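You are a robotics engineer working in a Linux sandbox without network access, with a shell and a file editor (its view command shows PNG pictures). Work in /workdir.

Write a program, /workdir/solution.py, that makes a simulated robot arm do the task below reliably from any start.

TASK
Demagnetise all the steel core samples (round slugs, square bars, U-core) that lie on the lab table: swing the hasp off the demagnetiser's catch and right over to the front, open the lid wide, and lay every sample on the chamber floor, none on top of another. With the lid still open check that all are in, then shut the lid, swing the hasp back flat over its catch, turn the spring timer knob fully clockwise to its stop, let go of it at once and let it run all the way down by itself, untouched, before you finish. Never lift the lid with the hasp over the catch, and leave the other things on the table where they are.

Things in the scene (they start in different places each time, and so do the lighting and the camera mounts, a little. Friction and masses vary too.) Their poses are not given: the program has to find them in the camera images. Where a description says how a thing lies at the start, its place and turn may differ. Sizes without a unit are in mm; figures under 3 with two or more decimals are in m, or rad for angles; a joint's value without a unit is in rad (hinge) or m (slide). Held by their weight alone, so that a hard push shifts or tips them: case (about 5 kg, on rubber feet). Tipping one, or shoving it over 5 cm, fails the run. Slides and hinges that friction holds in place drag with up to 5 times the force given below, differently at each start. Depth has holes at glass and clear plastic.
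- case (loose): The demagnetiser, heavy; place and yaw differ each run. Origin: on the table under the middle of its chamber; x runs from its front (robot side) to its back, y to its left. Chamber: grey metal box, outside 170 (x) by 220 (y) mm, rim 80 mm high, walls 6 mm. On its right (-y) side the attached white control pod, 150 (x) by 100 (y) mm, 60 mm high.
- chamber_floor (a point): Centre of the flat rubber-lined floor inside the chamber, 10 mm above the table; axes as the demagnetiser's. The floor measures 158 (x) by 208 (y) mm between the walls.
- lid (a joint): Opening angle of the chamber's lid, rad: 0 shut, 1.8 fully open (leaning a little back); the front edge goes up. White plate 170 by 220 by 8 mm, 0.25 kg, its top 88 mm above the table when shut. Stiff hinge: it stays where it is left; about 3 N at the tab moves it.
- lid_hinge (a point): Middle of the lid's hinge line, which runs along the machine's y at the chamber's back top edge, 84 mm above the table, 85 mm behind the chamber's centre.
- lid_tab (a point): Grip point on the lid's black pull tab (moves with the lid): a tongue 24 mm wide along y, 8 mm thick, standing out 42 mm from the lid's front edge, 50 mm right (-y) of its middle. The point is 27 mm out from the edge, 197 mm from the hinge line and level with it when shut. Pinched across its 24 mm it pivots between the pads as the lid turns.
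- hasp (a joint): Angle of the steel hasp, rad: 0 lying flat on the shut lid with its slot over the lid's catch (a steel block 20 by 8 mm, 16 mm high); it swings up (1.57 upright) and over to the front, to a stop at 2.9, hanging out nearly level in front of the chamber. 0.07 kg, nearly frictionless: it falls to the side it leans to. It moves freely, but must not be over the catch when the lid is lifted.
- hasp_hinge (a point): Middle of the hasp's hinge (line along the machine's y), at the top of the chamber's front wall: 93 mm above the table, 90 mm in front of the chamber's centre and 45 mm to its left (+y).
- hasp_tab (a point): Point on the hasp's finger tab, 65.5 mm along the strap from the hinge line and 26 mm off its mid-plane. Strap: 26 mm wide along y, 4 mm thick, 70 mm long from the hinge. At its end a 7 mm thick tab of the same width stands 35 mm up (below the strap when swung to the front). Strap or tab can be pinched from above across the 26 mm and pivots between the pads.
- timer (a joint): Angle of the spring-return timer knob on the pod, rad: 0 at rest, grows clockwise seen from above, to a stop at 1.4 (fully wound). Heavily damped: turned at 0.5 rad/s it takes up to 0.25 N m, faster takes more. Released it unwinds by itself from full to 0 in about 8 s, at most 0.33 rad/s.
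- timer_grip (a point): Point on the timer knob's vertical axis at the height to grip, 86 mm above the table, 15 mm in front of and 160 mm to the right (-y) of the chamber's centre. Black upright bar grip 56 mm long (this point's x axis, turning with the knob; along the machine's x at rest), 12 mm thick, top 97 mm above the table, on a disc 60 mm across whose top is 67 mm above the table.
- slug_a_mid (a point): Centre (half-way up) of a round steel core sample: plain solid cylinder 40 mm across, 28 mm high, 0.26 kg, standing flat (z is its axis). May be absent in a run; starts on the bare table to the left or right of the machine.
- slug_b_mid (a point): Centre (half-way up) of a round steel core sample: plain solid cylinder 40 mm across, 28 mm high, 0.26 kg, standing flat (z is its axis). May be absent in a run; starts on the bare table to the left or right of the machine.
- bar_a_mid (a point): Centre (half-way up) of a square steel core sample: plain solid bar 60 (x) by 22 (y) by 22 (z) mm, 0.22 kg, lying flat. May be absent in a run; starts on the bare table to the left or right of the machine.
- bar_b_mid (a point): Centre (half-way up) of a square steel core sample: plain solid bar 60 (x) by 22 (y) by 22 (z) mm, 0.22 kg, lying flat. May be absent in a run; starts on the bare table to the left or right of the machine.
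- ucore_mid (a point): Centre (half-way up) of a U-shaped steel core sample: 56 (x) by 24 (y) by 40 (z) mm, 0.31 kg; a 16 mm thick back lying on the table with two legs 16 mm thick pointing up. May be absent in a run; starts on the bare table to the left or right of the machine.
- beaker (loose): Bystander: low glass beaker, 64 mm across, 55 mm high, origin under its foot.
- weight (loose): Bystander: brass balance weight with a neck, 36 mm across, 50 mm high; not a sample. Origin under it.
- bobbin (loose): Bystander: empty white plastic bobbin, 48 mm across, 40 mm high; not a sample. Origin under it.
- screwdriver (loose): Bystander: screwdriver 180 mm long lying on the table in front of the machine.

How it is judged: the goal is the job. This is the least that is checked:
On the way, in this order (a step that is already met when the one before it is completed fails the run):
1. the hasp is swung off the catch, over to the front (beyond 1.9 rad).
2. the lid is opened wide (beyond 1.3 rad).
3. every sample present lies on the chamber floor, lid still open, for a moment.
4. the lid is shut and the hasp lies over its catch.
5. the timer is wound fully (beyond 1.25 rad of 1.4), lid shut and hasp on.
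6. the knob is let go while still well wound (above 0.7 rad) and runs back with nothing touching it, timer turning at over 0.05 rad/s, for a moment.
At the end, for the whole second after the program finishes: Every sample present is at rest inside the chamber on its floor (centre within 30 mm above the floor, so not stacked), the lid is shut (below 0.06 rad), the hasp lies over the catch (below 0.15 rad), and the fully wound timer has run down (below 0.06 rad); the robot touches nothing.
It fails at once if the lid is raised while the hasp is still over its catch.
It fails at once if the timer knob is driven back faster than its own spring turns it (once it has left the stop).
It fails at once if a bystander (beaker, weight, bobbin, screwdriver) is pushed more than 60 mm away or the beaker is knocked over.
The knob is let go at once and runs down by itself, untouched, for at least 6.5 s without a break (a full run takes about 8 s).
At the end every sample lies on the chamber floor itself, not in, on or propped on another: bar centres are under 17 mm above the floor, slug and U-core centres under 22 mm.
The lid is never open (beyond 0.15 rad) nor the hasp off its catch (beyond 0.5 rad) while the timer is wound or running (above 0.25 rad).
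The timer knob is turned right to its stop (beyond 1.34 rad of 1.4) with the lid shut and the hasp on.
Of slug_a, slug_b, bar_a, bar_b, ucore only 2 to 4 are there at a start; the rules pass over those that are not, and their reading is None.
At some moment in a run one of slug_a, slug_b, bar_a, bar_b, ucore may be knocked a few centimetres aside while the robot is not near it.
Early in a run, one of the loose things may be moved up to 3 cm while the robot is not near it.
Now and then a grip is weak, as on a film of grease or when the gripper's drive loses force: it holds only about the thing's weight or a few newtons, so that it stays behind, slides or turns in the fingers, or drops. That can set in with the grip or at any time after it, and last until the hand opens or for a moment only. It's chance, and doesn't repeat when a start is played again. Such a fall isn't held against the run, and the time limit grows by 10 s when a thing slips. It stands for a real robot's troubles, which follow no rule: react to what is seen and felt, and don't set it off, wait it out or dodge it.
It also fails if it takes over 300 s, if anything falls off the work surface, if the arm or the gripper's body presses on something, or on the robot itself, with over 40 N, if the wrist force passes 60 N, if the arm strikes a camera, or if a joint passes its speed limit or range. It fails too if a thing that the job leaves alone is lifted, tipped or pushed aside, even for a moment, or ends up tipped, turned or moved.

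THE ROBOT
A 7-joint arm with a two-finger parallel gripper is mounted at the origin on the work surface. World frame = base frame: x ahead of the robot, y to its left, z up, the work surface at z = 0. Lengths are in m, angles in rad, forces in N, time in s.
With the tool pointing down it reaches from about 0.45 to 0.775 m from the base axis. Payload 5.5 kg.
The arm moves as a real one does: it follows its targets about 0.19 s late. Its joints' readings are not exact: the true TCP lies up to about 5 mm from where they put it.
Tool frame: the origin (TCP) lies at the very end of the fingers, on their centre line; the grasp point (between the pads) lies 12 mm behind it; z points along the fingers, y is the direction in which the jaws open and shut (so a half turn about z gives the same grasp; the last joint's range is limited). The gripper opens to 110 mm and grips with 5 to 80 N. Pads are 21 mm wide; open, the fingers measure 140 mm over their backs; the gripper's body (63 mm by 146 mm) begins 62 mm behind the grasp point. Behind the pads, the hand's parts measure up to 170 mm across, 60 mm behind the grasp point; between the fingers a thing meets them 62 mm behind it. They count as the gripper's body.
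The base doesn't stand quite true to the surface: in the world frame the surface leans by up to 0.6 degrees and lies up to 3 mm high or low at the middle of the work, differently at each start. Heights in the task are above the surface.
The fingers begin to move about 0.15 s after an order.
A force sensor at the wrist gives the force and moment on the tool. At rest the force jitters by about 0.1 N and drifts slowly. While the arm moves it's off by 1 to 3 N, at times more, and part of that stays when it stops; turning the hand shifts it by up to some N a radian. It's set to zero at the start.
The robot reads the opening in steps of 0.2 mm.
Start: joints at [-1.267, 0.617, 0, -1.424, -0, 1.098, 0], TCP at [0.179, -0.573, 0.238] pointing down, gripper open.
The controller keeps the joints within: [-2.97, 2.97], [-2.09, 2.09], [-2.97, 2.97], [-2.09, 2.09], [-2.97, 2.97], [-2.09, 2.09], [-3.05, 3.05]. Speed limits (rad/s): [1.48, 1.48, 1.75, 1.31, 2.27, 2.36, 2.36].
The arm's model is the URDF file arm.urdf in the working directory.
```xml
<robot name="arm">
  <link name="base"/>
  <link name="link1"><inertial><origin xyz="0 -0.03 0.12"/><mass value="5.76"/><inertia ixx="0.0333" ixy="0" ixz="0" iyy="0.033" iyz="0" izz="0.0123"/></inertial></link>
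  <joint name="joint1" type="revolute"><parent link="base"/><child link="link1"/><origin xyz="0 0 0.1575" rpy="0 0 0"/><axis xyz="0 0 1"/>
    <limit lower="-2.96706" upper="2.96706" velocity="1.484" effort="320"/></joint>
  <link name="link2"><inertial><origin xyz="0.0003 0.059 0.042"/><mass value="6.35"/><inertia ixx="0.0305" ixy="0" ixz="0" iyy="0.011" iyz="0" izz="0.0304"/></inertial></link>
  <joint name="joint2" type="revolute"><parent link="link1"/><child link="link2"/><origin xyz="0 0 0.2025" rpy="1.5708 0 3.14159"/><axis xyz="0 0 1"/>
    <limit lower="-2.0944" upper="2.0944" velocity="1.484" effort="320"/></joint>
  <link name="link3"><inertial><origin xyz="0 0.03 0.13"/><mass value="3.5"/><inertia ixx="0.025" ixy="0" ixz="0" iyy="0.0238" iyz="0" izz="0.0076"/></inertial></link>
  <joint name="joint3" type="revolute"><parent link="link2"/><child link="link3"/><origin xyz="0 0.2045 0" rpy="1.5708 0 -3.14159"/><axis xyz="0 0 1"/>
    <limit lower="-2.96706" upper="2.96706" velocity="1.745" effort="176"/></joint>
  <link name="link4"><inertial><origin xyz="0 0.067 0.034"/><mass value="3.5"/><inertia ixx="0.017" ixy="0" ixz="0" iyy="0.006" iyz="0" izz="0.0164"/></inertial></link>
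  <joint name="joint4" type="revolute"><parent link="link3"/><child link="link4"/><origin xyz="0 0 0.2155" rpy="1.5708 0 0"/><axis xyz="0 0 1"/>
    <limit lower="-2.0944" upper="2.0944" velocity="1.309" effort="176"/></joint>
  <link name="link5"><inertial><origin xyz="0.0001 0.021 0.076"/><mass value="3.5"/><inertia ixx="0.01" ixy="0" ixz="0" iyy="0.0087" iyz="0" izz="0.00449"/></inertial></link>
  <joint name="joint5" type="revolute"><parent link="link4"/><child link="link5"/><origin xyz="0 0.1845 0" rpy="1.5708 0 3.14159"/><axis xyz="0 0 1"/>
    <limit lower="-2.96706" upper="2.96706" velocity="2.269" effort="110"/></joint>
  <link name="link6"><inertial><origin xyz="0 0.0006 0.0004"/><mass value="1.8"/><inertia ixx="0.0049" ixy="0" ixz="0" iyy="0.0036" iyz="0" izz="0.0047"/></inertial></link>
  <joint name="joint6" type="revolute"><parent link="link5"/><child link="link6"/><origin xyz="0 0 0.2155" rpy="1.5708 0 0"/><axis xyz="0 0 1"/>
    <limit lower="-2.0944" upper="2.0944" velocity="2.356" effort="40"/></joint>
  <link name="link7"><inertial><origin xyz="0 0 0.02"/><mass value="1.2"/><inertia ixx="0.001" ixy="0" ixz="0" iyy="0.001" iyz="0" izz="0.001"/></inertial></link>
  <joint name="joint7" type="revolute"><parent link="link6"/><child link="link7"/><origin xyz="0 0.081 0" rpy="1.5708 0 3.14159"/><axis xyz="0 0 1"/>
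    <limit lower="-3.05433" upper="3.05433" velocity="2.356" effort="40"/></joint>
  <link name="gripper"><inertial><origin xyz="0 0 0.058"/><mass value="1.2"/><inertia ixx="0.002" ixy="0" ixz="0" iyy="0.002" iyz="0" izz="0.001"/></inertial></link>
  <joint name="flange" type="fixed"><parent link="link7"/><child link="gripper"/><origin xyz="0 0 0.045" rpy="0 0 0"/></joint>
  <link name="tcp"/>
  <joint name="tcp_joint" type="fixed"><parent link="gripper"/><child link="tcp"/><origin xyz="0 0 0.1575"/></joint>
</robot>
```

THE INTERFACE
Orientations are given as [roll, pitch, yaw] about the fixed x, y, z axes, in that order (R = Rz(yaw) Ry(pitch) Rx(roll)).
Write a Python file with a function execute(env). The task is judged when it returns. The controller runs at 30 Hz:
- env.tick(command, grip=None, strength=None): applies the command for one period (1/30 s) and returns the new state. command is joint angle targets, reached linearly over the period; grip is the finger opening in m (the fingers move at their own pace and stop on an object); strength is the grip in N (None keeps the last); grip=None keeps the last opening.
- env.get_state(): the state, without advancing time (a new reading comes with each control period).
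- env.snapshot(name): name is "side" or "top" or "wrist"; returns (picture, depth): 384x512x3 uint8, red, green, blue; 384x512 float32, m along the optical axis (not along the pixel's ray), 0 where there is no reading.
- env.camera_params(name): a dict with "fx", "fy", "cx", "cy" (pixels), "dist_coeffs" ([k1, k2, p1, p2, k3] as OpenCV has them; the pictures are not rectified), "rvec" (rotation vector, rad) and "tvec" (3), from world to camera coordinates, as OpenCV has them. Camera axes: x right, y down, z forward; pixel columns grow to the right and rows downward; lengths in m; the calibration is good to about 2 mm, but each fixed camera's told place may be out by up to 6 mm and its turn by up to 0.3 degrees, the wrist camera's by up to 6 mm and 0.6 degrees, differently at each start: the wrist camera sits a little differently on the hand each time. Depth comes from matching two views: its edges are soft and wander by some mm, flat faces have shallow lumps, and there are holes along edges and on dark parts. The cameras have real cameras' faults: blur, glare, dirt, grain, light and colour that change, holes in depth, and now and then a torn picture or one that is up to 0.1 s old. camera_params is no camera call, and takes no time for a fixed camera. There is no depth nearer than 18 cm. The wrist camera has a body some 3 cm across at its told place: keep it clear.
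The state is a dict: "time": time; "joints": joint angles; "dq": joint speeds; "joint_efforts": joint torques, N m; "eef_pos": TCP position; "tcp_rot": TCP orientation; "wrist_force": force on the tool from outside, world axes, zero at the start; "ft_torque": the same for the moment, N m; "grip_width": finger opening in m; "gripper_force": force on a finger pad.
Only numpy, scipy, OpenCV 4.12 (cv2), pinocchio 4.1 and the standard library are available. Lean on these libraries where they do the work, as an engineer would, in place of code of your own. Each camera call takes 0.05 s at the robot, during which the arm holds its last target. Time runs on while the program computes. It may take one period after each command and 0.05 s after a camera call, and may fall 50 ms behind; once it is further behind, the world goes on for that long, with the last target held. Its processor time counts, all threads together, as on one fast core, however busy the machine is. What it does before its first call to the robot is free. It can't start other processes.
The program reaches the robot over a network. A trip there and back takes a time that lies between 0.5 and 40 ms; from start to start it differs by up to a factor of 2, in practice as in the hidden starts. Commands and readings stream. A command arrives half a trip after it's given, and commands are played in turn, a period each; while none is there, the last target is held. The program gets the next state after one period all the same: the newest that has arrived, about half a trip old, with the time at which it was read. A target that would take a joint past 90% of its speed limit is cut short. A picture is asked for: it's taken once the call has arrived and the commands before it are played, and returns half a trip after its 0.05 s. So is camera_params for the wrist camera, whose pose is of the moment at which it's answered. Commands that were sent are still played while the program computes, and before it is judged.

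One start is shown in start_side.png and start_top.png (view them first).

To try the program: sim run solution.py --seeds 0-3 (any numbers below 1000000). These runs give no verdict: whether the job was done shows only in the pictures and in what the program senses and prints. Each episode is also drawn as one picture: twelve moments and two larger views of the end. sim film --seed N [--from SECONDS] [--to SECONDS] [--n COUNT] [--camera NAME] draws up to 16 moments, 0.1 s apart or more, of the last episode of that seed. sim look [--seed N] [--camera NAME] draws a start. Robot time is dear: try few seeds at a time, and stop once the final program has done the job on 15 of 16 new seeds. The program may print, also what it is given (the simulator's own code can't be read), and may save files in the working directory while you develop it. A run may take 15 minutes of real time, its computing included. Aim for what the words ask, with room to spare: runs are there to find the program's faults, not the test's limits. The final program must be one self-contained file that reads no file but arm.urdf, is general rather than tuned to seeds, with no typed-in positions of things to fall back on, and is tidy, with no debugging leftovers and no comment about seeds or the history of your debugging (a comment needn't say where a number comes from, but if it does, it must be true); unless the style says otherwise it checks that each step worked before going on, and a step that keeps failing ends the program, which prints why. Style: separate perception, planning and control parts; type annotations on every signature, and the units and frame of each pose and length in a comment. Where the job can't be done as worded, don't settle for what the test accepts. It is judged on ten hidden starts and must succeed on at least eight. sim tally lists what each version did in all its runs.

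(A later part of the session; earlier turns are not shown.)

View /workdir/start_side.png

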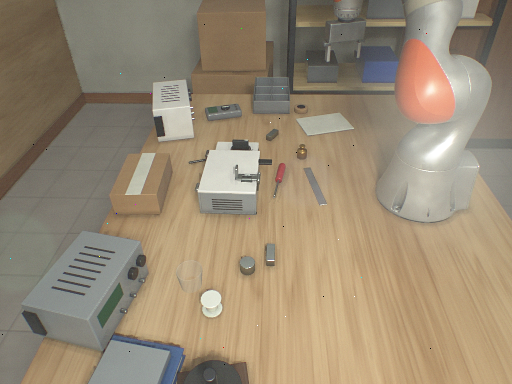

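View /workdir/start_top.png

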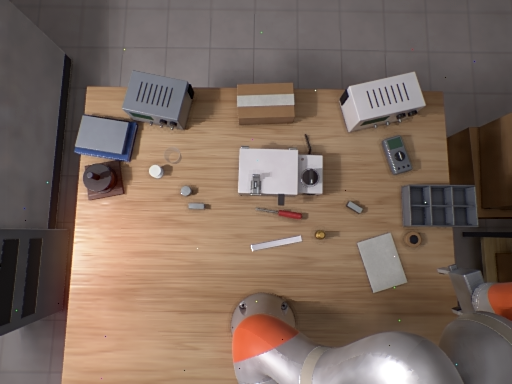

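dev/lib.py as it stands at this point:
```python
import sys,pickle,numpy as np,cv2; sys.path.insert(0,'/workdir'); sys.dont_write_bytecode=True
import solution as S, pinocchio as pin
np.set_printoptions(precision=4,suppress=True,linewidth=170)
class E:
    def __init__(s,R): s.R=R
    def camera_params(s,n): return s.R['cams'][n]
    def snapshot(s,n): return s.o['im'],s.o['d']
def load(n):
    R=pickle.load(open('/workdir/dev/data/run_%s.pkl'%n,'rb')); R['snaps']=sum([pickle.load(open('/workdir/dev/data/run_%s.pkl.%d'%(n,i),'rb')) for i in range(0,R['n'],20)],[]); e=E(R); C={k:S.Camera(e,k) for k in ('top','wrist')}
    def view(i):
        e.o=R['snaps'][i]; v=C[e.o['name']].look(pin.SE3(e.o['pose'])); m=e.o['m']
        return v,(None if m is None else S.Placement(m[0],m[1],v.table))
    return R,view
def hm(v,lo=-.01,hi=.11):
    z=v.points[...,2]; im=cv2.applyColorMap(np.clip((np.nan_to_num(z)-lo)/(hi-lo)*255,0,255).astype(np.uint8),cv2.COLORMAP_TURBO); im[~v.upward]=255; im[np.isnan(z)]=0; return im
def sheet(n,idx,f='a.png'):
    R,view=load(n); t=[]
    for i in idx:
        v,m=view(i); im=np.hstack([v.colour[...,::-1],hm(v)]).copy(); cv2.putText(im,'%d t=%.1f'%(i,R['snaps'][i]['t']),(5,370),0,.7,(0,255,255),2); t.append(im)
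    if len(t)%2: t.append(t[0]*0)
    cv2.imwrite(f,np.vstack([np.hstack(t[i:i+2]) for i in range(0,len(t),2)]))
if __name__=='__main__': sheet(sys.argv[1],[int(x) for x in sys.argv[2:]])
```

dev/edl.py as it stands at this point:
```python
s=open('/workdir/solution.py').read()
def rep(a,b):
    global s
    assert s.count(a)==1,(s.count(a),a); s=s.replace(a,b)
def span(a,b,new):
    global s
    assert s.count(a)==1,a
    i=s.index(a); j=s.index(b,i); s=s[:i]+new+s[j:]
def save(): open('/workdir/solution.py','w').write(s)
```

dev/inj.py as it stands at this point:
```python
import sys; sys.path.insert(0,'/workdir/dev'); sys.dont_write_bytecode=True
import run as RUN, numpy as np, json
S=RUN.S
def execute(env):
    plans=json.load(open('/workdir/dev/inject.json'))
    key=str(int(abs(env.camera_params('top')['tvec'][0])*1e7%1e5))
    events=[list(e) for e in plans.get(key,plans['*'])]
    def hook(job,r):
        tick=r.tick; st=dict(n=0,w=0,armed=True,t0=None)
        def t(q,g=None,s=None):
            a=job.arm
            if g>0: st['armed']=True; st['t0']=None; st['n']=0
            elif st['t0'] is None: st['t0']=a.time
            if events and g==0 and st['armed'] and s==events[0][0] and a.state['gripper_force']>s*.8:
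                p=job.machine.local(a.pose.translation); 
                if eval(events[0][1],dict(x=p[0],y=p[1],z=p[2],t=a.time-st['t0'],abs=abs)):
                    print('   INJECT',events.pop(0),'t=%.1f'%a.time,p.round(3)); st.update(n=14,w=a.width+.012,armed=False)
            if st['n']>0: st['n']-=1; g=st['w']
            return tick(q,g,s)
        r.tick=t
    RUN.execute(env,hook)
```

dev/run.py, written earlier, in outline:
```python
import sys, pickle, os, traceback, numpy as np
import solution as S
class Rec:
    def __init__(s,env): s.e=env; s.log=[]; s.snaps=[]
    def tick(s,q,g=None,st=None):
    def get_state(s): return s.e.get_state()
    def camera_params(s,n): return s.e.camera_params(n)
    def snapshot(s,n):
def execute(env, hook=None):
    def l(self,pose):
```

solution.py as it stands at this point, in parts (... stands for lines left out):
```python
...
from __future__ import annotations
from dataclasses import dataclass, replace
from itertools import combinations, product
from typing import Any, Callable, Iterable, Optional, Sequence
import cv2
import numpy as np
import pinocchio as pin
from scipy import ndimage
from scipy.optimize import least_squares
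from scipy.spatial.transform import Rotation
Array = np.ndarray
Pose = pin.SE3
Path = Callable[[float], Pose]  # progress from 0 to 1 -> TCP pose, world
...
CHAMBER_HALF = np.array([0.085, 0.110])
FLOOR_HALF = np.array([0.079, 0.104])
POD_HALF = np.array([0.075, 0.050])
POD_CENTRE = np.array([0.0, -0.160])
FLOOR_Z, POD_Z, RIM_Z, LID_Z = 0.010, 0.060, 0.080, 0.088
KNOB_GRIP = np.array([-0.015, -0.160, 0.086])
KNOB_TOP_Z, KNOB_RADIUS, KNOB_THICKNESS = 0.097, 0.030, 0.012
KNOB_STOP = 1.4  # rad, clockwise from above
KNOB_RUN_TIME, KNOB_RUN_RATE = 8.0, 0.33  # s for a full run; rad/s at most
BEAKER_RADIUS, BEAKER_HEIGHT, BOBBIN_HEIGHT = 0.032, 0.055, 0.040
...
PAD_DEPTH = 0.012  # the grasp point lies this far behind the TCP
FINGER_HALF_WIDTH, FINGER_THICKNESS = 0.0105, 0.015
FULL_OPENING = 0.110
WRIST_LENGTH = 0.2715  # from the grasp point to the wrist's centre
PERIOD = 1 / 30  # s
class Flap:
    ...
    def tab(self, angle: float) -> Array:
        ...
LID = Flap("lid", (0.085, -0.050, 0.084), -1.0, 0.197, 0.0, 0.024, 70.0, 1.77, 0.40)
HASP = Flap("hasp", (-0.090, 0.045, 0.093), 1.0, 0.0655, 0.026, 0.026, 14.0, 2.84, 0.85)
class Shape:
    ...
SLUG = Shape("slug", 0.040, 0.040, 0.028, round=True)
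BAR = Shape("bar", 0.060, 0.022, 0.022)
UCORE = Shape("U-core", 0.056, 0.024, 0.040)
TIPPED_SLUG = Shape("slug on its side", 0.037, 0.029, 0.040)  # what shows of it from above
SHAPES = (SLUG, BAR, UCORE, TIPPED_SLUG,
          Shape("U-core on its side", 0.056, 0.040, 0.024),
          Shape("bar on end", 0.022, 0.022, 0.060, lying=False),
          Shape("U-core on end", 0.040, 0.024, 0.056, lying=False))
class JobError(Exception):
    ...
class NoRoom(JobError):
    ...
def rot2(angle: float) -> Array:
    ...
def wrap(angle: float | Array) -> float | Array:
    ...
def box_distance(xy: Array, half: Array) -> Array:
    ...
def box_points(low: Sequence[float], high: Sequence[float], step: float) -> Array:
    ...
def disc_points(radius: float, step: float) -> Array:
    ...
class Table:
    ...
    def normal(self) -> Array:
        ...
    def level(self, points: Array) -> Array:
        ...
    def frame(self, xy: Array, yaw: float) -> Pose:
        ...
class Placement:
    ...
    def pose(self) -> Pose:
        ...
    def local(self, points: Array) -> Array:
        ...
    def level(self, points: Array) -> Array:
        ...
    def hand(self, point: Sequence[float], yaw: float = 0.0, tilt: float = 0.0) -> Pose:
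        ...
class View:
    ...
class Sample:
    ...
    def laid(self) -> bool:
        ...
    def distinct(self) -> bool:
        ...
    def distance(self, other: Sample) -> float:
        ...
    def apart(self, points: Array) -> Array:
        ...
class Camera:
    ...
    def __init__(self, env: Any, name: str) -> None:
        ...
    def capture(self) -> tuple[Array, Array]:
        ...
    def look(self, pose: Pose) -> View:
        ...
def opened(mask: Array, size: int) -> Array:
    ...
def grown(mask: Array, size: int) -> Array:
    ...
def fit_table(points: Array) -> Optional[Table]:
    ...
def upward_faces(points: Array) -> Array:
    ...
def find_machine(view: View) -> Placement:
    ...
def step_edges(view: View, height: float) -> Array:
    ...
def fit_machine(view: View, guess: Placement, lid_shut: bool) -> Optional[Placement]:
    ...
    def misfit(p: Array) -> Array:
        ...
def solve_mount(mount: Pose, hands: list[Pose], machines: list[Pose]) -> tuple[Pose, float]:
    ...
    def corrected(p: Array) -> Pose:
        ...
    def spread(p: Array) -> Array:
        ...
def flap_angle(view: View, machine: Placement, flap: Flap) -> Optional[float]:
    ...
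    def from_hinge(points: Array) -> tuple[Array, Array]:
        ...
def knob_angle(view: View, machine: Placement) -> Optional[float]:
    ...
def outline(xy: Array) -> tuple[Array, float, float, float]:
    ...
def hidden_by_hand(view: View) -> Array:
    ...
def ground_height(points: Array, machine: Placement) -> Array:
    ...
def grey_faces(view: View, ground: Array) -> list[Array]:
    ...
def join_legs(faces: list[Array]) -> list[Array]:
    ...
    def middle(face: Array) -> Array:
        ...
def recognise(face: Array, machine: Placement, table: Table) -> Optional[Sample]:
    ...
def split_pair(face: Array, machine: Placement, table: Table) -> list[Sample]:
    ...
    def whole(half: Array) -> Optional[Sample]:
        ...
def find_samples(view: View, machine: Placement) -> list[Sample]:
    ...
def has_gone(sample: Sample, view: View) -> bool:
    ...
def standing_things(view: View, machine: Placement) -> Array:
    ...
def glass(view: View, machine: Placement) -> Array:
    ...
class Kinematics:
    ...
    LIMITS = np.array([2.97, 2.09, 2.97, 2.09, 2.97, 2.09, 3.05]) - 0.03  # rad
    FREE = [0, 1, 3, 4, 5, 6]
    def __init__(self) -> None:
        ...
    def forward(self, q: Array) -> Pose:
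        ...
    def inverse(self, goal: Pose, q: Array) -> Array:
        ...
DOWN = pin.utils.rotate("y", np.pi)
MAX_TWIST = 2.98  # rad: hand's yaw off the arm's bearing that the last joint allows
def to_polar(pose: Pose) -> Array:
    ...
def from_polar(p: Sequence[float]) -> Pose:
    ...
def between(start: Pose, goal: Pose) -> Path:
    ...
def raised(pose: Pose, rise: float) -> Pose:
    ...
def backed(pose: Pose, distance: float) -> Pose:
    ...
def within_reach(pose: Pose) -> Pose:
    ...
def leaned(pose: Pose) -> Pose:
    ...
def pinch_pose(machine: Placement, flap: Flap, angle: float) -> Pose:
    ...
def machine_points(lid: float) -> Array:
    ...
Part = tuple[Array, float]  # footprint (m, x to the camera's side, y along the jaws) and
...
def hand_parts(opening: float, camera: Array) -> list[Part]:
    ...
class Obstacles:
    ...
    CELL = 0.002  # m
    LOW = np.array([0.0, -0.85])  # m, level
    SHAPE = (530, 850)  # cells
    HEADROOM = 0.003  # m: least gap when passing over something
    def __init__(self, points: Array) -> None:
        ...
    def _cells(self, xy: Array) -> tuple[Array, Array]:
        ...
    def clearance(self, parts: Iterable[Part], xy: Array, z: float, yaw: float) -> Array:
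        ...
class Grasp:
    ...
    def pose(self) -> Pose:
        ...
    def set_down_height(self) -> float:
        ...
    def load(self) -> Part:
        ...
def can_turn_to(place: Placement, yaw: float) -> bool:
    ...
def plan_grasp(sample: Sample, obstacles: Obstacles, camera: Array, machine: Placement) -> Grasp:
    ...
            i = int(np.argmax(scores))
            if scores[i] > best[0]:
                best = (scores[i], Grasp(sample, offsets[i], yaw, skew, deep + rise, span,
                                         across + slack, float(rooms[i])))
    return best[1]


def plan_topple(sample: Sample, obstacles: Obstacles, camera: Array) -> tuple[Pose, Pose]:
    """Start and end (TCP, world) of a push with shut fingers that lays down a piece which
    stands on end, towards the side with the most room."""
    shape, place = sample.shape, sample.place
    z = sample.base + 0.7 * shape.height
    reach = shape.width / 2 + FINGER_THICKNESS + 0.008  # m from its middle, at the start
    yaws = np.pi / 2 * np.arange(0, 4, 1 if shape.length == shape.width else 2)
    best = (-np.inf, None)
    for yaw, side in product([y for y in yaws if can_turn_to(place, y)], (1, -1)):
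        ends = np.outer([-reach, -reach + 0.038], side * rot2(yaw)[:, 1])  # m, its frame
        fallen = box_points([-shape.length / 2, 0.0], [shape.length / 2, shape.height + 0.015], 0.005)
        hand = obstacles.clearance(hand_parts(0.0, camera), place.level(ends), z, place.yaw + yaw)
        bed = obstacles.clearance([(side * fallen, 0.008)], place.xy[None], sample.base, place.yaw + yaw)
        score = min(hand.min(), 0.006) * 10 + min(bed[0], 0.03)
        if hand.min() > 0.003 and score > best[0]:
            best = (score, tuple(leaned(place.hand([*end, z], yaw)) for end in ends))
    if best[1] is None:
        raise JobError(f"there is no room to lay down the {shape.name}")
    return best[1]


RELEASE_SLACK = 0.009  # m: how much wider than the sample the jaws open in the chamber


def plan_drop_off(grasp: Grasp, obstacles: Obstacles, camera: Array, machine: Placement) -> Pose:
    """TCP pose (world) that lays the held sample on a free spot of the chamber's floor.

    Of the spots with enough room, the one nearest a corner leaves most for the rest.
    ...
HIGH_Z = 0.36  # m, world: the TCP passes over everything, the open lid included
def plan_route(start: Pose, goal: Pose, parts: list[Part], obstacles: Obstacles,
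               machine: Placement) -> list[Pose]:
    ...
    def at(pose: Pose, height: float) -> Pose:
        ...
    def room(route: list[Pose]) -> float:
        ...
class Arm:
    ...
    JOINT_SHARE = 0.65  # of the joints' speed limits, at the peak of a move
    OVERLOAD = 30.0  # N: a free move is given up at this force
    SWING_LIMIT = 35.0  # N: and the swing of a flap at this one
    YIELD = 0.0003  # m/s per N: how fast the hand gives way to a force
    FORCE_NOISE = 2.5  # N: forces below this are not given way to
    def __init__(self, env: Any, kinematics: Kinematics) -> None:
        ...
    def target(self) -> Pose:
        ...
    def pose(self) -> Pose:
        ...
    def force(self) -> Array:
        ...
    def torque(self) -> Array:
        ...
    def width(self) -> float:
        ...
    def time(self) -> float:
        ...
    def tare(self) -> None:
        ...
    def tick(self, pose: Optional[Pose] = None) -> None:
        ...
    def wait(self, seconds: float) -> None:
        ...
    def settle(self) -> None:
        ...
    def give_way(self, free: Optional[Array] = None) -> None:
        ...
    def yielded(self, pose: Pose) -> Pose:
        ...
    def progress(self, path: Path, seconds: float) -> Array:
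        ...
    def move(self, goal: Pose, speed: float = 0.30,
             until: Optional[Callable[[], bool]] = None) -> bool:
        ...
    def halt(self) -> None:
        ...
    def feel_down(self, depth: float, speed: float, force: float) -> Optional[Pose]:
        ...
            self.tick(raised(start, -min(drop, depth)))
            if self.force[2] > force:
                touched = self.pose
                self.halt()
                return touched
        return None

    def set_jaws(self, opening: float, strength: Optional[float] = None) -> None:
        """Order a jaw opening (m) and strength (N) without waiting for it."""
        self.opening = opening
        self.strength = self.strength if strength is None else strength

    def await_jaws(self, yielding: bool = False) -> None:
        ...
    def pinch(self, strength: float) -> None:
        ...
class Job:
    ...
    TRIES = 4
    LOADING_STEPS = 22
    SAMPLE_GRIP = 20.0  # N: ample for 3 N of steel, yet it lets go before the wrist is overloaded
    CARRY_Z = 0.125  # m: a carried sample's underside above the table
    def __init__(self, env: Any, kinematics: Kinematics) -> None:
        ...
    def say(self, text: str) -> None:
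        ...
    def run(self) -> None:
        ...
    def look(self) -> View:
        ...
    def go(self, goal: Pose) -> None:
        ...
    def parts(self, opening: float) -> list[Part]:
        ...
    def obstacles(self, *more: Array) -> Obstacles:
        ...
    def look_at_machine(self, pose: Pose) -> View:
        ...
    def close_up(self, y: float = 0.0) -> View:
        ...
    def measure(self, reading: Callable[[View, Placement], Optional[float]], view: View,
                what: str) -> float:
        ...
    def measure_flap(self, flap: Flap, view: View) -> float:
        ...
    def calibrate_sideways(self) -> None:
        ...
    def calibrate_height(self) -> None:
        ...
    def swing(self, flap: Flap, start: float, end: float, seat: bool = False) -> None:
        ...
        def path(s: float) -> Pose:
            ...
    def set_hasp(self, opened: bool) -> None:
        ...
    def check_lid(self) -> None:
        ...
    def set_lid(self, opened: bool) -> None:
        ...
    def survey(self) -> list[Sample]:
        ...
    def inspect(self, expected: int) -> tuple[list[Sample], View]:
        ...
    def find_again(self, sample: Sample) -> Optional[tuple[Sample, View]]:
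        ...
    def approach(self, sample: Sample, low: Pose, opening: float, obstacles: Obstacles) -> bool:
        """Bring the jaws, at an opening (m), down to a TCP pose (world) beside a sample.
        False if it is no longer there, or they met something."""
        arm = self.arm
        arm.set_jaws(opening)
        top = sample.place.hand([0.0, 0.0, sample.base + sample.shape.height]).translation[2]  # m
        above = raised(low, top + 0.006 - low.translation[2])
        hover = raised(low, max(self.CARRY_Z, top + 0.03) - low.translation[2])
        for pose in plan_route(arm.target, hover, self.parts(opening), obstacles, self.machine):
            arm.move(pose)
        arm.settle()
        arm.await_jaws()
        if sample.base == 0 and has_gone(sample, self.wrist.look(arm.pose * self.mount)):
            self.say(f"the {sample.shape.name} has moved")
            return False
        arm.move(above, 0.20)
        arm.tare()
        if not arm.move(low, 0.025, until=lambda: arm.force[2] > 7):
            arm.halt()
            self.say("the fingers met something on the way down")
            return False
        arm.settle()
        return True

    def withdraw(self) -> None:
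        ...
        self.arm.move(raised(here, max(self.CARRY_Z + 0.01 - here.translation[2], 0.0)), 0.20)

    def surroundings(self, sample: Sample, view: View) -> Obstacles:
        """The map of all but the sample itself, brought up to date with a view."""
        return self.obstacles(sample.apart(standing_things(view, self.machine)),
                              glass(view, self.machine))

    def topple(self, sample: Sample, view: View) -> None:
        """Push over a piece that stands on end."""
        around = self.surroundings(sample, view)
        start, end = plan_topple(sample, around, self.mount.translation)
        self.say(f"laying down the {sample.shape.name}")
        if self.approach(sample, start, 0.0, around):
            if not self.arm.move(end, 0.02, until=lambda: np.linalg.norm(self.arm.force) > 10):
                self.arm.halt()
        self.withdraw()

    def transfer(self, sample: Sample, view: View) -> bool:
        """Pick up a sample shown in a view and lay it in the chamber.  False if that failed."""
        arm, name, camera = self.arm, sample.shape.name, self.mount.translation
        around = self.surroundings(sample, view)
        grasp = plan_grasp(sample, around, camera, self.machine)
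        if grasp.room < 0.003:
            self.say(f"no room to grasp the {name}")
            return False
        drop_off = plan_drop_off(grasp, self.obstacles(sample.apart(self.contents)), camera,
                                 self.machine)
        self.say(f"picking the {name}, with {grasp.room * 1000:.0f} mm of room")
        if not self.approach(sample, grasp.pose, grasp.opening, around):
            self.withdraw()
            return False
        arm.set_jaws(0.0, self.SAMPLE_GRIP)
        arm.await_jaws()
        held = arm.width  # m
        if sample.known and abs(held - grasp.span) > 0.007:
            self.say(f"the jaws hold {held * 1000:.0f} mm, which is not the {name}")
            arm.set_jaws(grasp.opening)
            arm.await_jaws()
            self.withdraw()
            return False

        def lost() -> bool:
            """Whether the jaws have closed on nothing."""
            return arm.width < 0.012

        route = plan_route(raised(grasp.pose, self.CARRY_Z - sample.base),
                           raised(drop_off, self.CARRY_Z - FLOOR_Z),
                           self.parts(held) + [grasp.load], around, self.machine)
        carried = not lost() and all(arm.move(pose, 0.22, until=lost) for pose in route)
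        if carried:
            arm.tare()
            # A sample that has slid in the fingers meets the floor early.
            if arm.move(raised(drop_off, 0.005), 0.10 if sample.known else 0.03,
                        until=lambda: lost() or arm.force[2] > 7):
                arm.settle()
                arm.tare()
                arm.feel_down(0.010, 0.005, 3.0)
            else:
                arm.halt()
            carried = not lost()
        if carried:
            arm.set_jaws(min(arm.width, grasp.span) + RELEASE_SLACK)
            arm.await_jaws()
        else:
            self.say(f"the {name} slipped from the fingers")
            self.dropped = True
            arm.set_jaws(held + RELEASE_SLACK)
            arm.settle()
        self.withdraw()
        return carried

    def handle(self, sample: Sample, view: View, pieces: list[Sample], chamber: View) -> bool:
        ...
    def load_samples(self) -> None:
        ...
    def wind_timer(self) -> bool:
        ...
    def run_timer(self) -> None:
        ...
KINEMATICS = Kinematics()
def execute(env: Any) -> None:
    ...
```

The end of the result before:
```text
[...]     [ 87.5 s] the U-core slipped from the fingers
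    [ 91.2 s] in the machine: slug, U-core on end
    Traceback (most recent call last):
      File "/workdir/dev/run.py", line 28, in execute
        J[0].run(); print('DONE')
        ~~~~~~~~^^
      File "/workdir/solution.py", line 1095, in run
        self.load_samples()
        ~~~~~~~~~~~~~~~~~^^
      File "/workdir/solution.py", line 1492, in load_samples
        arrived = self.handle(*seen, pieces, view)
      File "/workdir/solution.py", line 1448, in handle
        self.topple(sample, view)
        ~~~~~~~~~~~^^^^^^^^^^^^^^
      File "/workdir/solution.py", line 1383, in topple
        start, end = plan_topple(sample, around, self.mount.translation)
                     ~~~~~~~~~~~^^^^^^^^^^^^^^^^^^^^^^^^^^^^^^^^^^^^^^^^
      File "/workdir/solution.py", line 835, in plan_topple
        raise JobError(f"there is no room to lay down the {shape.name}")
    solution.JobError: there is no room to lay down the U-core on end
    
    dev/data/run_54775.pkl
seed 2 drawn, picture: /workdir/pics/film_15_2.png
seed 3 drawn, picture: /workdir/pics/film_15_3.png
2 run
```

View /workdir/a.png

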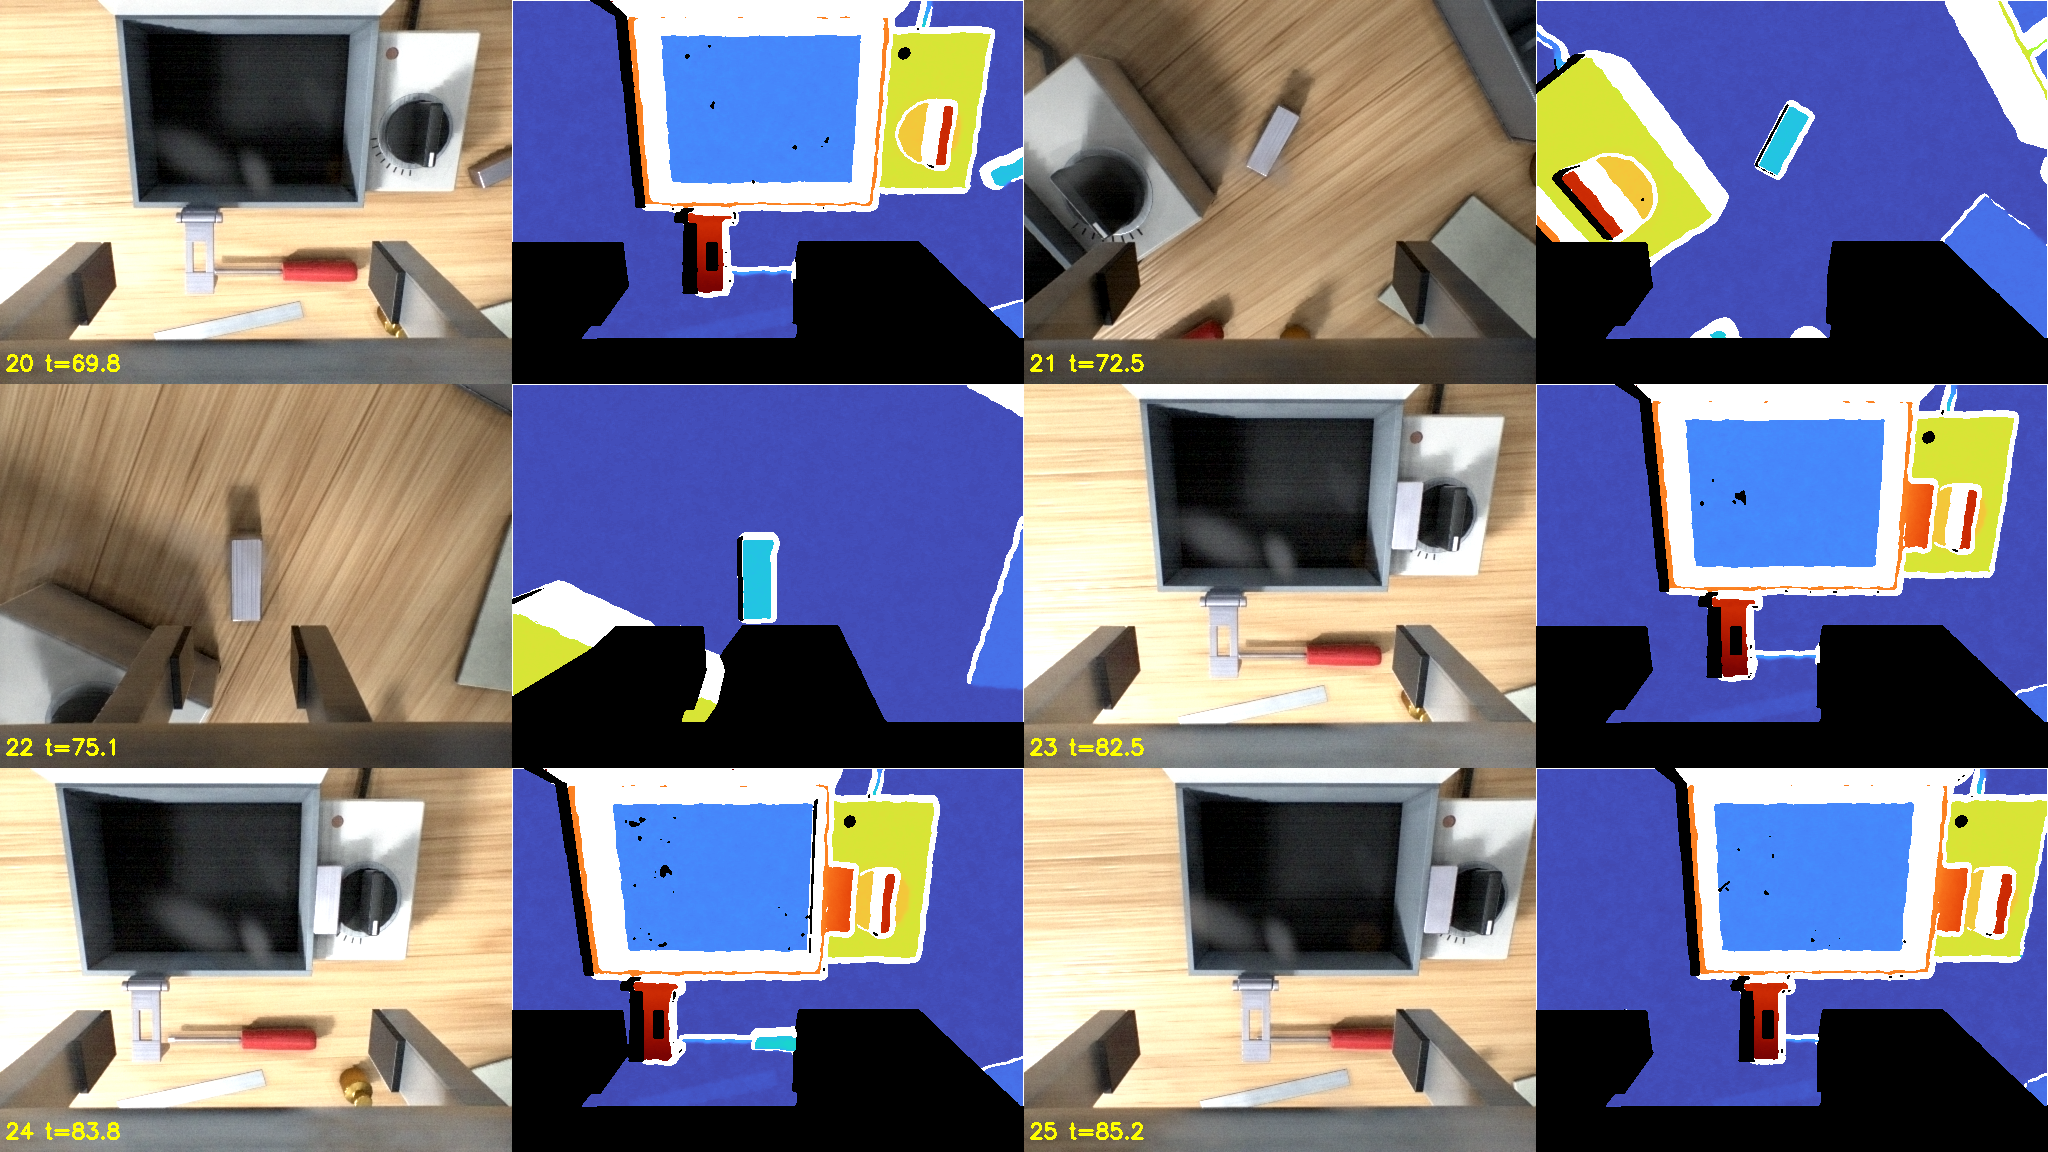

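```bash
cd /workdir; python3 - <<'EOF'
import sys; sys.path.insert(0,'dev')
from lib import *
R,view=load(54775); n=len(R['snaps']); sheet(54775,[n-1,n-2])
v,m=view(n-1)
for s in S.find_samples(v,m): print(s.shape,m.local(s.place.xy),s.place.yaw-m.yaw)
EOF
```

View /workdir/a.png

```text
Shape(name='slug', length=0.04, width=0.04, height=0.028, round=True, lying=True) [-0.0442 -0.042 ] 1.8182390370757697
Shape(name='U-core on end', length=0.04, width=0.024, height=0.056, round=False, lying=False) [-0.0629  0.0821] 1.5538126738878526
```

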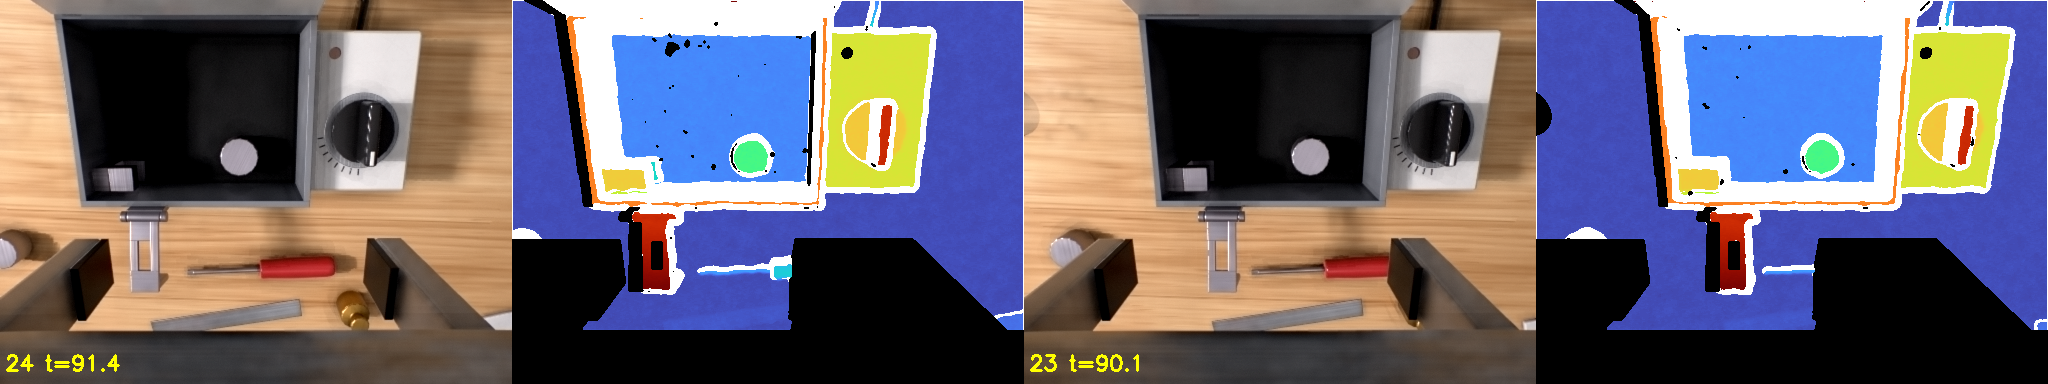

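```bash
cd /workdir; cat > dev/ed9.py <<'EOF'
from edl import *
span('def plan_topple(','RELEASE_SLACK =','''def plan_topple(sample: Sample, obstacles: Obstacles, camera: Array) -> Path:
    """Path of shut fingertips that press on the top of a piece standing on end and draw it
    over its bottom edge, towards the side with the most room."""
    shape, place = sample.shape, sample.place
    overlap = 0.009  # m of the top that the fingertips cover
    tipped = np.arctan2(shape.width, shape.height) + 0.22  # rad: well past its balance
    fallen = box_points([-shape.length / 2, shape.width / 2],
                        [shape.length / 2, shape.width / 2 + shape.height], 0.005)
    best = (-np.inf, None)
    for side, turn in product(range(0, 4, 1 if shape.length == shape.width else 2), range(4)):
        falling = replace(place, yaw=place.yaw + side * np.pi / 2)  # it falls along this y
        yaw = turn * np.pi / 2
        tip = FINGER_HALF_WIDTH if turn % 2 else FINGER_THICKNESS  # m: half the fingertips, along y

        def path(s: float, falling: Placement = falling, yaw: float = yaw, tip: float = tip) -> Pose:
            """TCP pose (world) as the piece tips."""
            y, z = rot2(-s * tipped) @ [-overlap, shape.height]
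            return leaned(falling.hand([0.0, shape.width / 2 + y + tip, sample.base + z], yaw))

        ends = np.array([path(s).translation[:2] for s in (0.0, 1.0)])
        hand = obstacles.clearance(hand_parts(0.0, camera), ends, sample.base + 0.8 * shape.height,
                                   falling.yaw + yaw).min()
        bed = max(length for length in np.linspace(0, 1, 6) if length == 0 or obstacles.clearance(
            [(fallen * [0.8, length], 0.010)], place.xy[None], sample.base, falling.yaw)[0] > 0)
        score = bed + min(hand, 0.01) - 0.001 * abs(wrap(falling.yaw + yaw))
        if can_turn_to(falling, yaw) and hand > 0.003 and score > best[0]:
            best = (score, path)
    if best[1] is None:
        raise JobError(f"there is no room to lay down the {shape.name}")
    return best[1]


''')
span('    def topple(','    def transfer(','''    def topple(self, sample: Sample, view: View) -> None:
        """Tip over a piece that stands on end."""
        arm, around = self.arm, self.surroundings(sample, view)
        path = plan_topple(sample, around, self.mount.translation)
        self.say(f"laying down the {sample.shape.name}")
        if self.approach(sample, raised(path(0.0), 0.005), 0.0, around):
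            arm.tare()
            if arm.feel_down(0.010, 0.004, 3.0) is not None:
                arm.press_along(path, 6.0, 8.0)
        self.withdraw()

''')
rep('''    def set_jaws(''','''    def press_along(self, path: Path, seconds: float, force: float) -> None:
        """Follow a path from the present height while bearing down with a force (N)."""
        rise = self.target.translation[2] - path(0.0).translation[2]  # m
        for s in np.concatenate([np.zeros(25), self.progress(path, seconds)]):
            rise += (self.force[2] - force) * 0.6 * self.YIELD * PERIOD
            self.tick(raised(path(s), rise))
            if np.linalg.norm(self.force) > self.OVERLOAD:
                self.halt()
                return

    def set_jaws(''')
rep("        above = raised(low, top + 0.006 - low.translation[2])\n","        above = raised(low, max(top + 0.006 - low.translation[2], 0.0))\n")
rep("(m), down to a TCP pose (world) beside a sample.","(m), down to a TCP pose (world) at a sample.")
save()
EOF
python3 dev/ed9.py;  python3 - <<'EOF'
import sys; sys.path.insert(0,'dev')
from lib import *
R,view=load(54775); n=len(R['snaps'])
v,m=view(n-1); s=S.find_samples(v,m)[1]
ob=S.Obstacles(np.vstack([m.level(S.machine_points(1.73)),s.apart(S.standing_things(v,m))]))
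p=S.plan_topple(s,ob,np.array([-.07,0,-.13]))
for u in (0,.5,1): print(m.pose.actInv(p(u).translation),S.to_polar(p(u))[3])
EOF
cat > dev/inject.json <<'EOF'
{"54775":[[20,"y>0 and y<0.14 and z>0.1"],[20,"y>0 and y<0.14 and z>0.1 and t>2"]],"*":[]}
EOF
sim run dev/inj.py --seeds 3
```

```text
[-0.0449  0.0818  0.066 ] -1.6627609137048083
[-0.0273  0.0815  0.0661] -1.6598140266753565
[-0.0105  0.0812  0.0607] -1.6571918794414768
seed 3: ran (215.07 s, 9.12 s of it while the program computed)
  peaks (forces smoothed over 0.04 s; joint_speed as a share of its limit): {'wrist_N': 30.54, 'joint_speed': 0.63}
  printed:
    machine [ 0.575 -0.025] 0.05
    [  8.6 s] camera mount corrected by 0.8 mm, views agree to 0.2 mm
    [ 15.5 s] camera height corrected by -3.8 mm
    [ 17.3 s] hasp at 0.00 rad
    [ 26.6 s] hasp at 2.90 rad
    [ 38.1 s] lid at 1.73 rad
    [ 54.3 s] on the table: slug, slug, U-core, bar
        [('slug', 601, -348), ('slug', 413, 215), ('U-cor', 448, 340), ('bar', 416, 360)]
    [ 57.8 s] in the machine: nothing
    [ 60.5 s] picking the slug, with 67 mm of room
    [ 74.6 s] in the machine: slug
    [ 77.5 s] picking the U-core, with 15 mm of room
       INJECT [20, 'y>0 and y<0.14 and z>0.1'] t=87.0 [-0.046  0.135  0.131]
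    [ 87.9 s] the U-core slipped from the fingers
    [ 90.3 s] in the machine: slug, U-core
    [ 93.3 s] picking the bar, with 86 mm of room
       INJECT [20, 'y>0 and y<0.14 and z>0.1 and t>2'] t=101.2 [-0.048  0.138  0.132]
    [101.9 s] the bar slipped from the fingers
    [109.8 s] in the machine: slug, piece lying askew, U-core
    [109.8 s] picking the piece lying askew, with 8 mm of room
    [127.0 s] in the machine: bar, slug, U-core
    [129.8 s] picking the slug, with 72 mm of room
    [143.5 s] in the machine: bar, slug, slug, U-core
    [160.0 s] on the table: nothing
        []
    [163.7 s] in the machine: bar, slug, slug, U-core
    [163.7 s] all 4 samples lie in the chamber
    [166.8 s] lid at 1.72 rad
    [182.8 s] lid at 0.00 rad
    [185.3 s] hasp at 2.90 rad
    [194.6 s] hasp at -0.00 rad
    [204.5 s] timer at 0.85 rad after 2.1 s; its stop was felt
    [211.9 s] timer has run down to 0.00 rad
    DONE
    dev/data/run_54775.pkl
seed 3 drawn, picture: /workdir/pics/film_16_3.png
1 run
```

```bash
cd /workdir; cat > dev/stand.py <<'EOF'
import sys; sys.path.insert(0,'/workdir/dev'); sys.dont_write_bytecode=True
import run as RUN, numpy as np
S=RUN.S
def execute(env):
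    def hook(job,r):
        load=job.load_samples
        def l():
            a=job.arm
            s,v=job.find_again(S.Sample(S.BAR,S.Placement(np.array([.515,-.377]),0,job.machine.table),0))
            p=s.place; b=np.arctan2(p.xy[1],p.xy[0]); y=0 if abs(S.wrap(p.yaw-b))<1.57 else np.pi
            g=S.backed(p.hand([0,0,.017],y,.8),-.008); a.set_jaws(.04); a.move(S.raised(g,.1)); a.move(g,.05); a.settle(); a.set_jaws(0,40); a.await_jaws(); a.move(S.raised(g,.12))
            q=S.Placement(np.array([.42,-.38]),-.735,p.table)
            h=S.backed(q.hand([-.006,0,.030],0,.8-np.pi/2),-.008); a.move(S.raised(h,.1)); a.move(S.raised(h,.008),.08); a.settle(); a.tare(); a.feel_down(.016,.005,3); a.set_jaws(.045); a.await_jaws(); a.move(S.raised(a.target,.15))
            a.move(S.from_polar([.56,-.73,.25,0,0,0]))
            load(); raise S.JobError('test over')
        job.load_samples=l
    RUN.execute(env,hook)
EOF
sim run dev/stand.py --seeds 6 | grep -v '^      '
```

```text
seed 6: stopped at 49.46 s: the arm or the gripper's body pressed on something with over 40 N (gripper body/arm wrist3 on case_c6) (49.46 s, 0.42 s of it while the program computed)
  peaks (forces smoothed over 0.04 s; joint_speed as a share of its limit): {'wrist_N': 42.75, 'joint_speed': 0.63}
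  printed:
    machine [ 0.585 -0.095] -0.05
    [  8.2 s] camera mount corrected by 1.3 mm, views agree to 0.2 mm
    [ 15.2 s] camera height corrected by -5.4 mm
    [ 17.1 s] hasp at 0.00 rad
    [ 26.4 s] hasp at 2.90 rad
    [ 37.8 s] lid at 1.73 rad
seed 6 drawn, picture: /workdir/pics/film_17_6.png
1 run
```

```bash
cd /workdir; python3 - <<'EOF'
s=open('dev/stand.py').read()
s=s.replace("            g=S.backed(p.hand([0,0,.017]","""            g=p.hand([0,0,.006],y); a.set_jaws(.04); a.move(S.raised(g,.12)); a.move(g,.08); a.settle(); a.set_jaws(0,20); a.await_jaws(); a.move(S.raised(g,.33))
            p=S.Placement(.62*S.rot2(.95)[:,0],.95,S.Table(0,0,0)); y=0
            a.move(p.hand([0,0,.34]),.5); a.move(p.hand([0,0,.03])); a.settle(); a.tare(); z=a.feel_down(.04,.008,3).translation[2]-.006; a.set_jaws(.04); a.await_jaws(); a.move(S.raised(a.target,.1)); p=S.Placement(p.xy,.95,S.Table(0,0,z))
            g=S.backed(p.hand([0,0,.017]""").replace("[0,0,.017],y,.8","[0,0,.019],y,.8").replace("np.array([.42,-.38]),-.735","p.xy*.56/.62,.95").replace("[.56,-.73,.25","[.56,.95,.25")
open('dev/stand.py','w').write(s)
EOF
sim run dev/stand.py --seeds 6 | grep -v '^      '
```

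```text
seed 6: ran (166.32 s, 6.29 s of it while the program computed)
  peaks (forces smoothed over 0.04 s; joint_speed as a share of its limit): {'wrist_N': 15.51, 'joint_speed': 0.64}
  printed:
    machine [ 0.585 -0.095] -0.05
    [  8.2 s] camera mount corrected by 1.4 mm, views agree to 0.2 mm
    [ 15.4 s] camera height corrected by -5.4 mm
    [ 17.2 s] hasp at 0.00 rad
    [ 26.4 s] hasp at 2.90 rad
    [ 37.9 s] lid at 1.73 rad
    [ 83.0 s] on the table: bar on end, slug
    [ 86.5 s] in the machine: nothing
    [ 89.6 s] picking the slug, with 158 mm of room
    [105.0 s] in the machine: slug
    [108.7 s] laying down the bar on end
    [125.6 s] in the machine: slug
    [129.2 s] picking the bar, with 200 mm of room
    [144.0 s] in the machine: bar, slug
    [160.4 s] on the table: nothing
    [164.2 s] in the machine: bar, slug
    [164.2 s] all 2 samples lie in the chamber
    Traceback (most recent call last):
    solution.JobError: test over
    
    dev/data/run_14428.pkl
seed 6 drawn, picture: /workdir/pics/film_18_6.png
1 run
```

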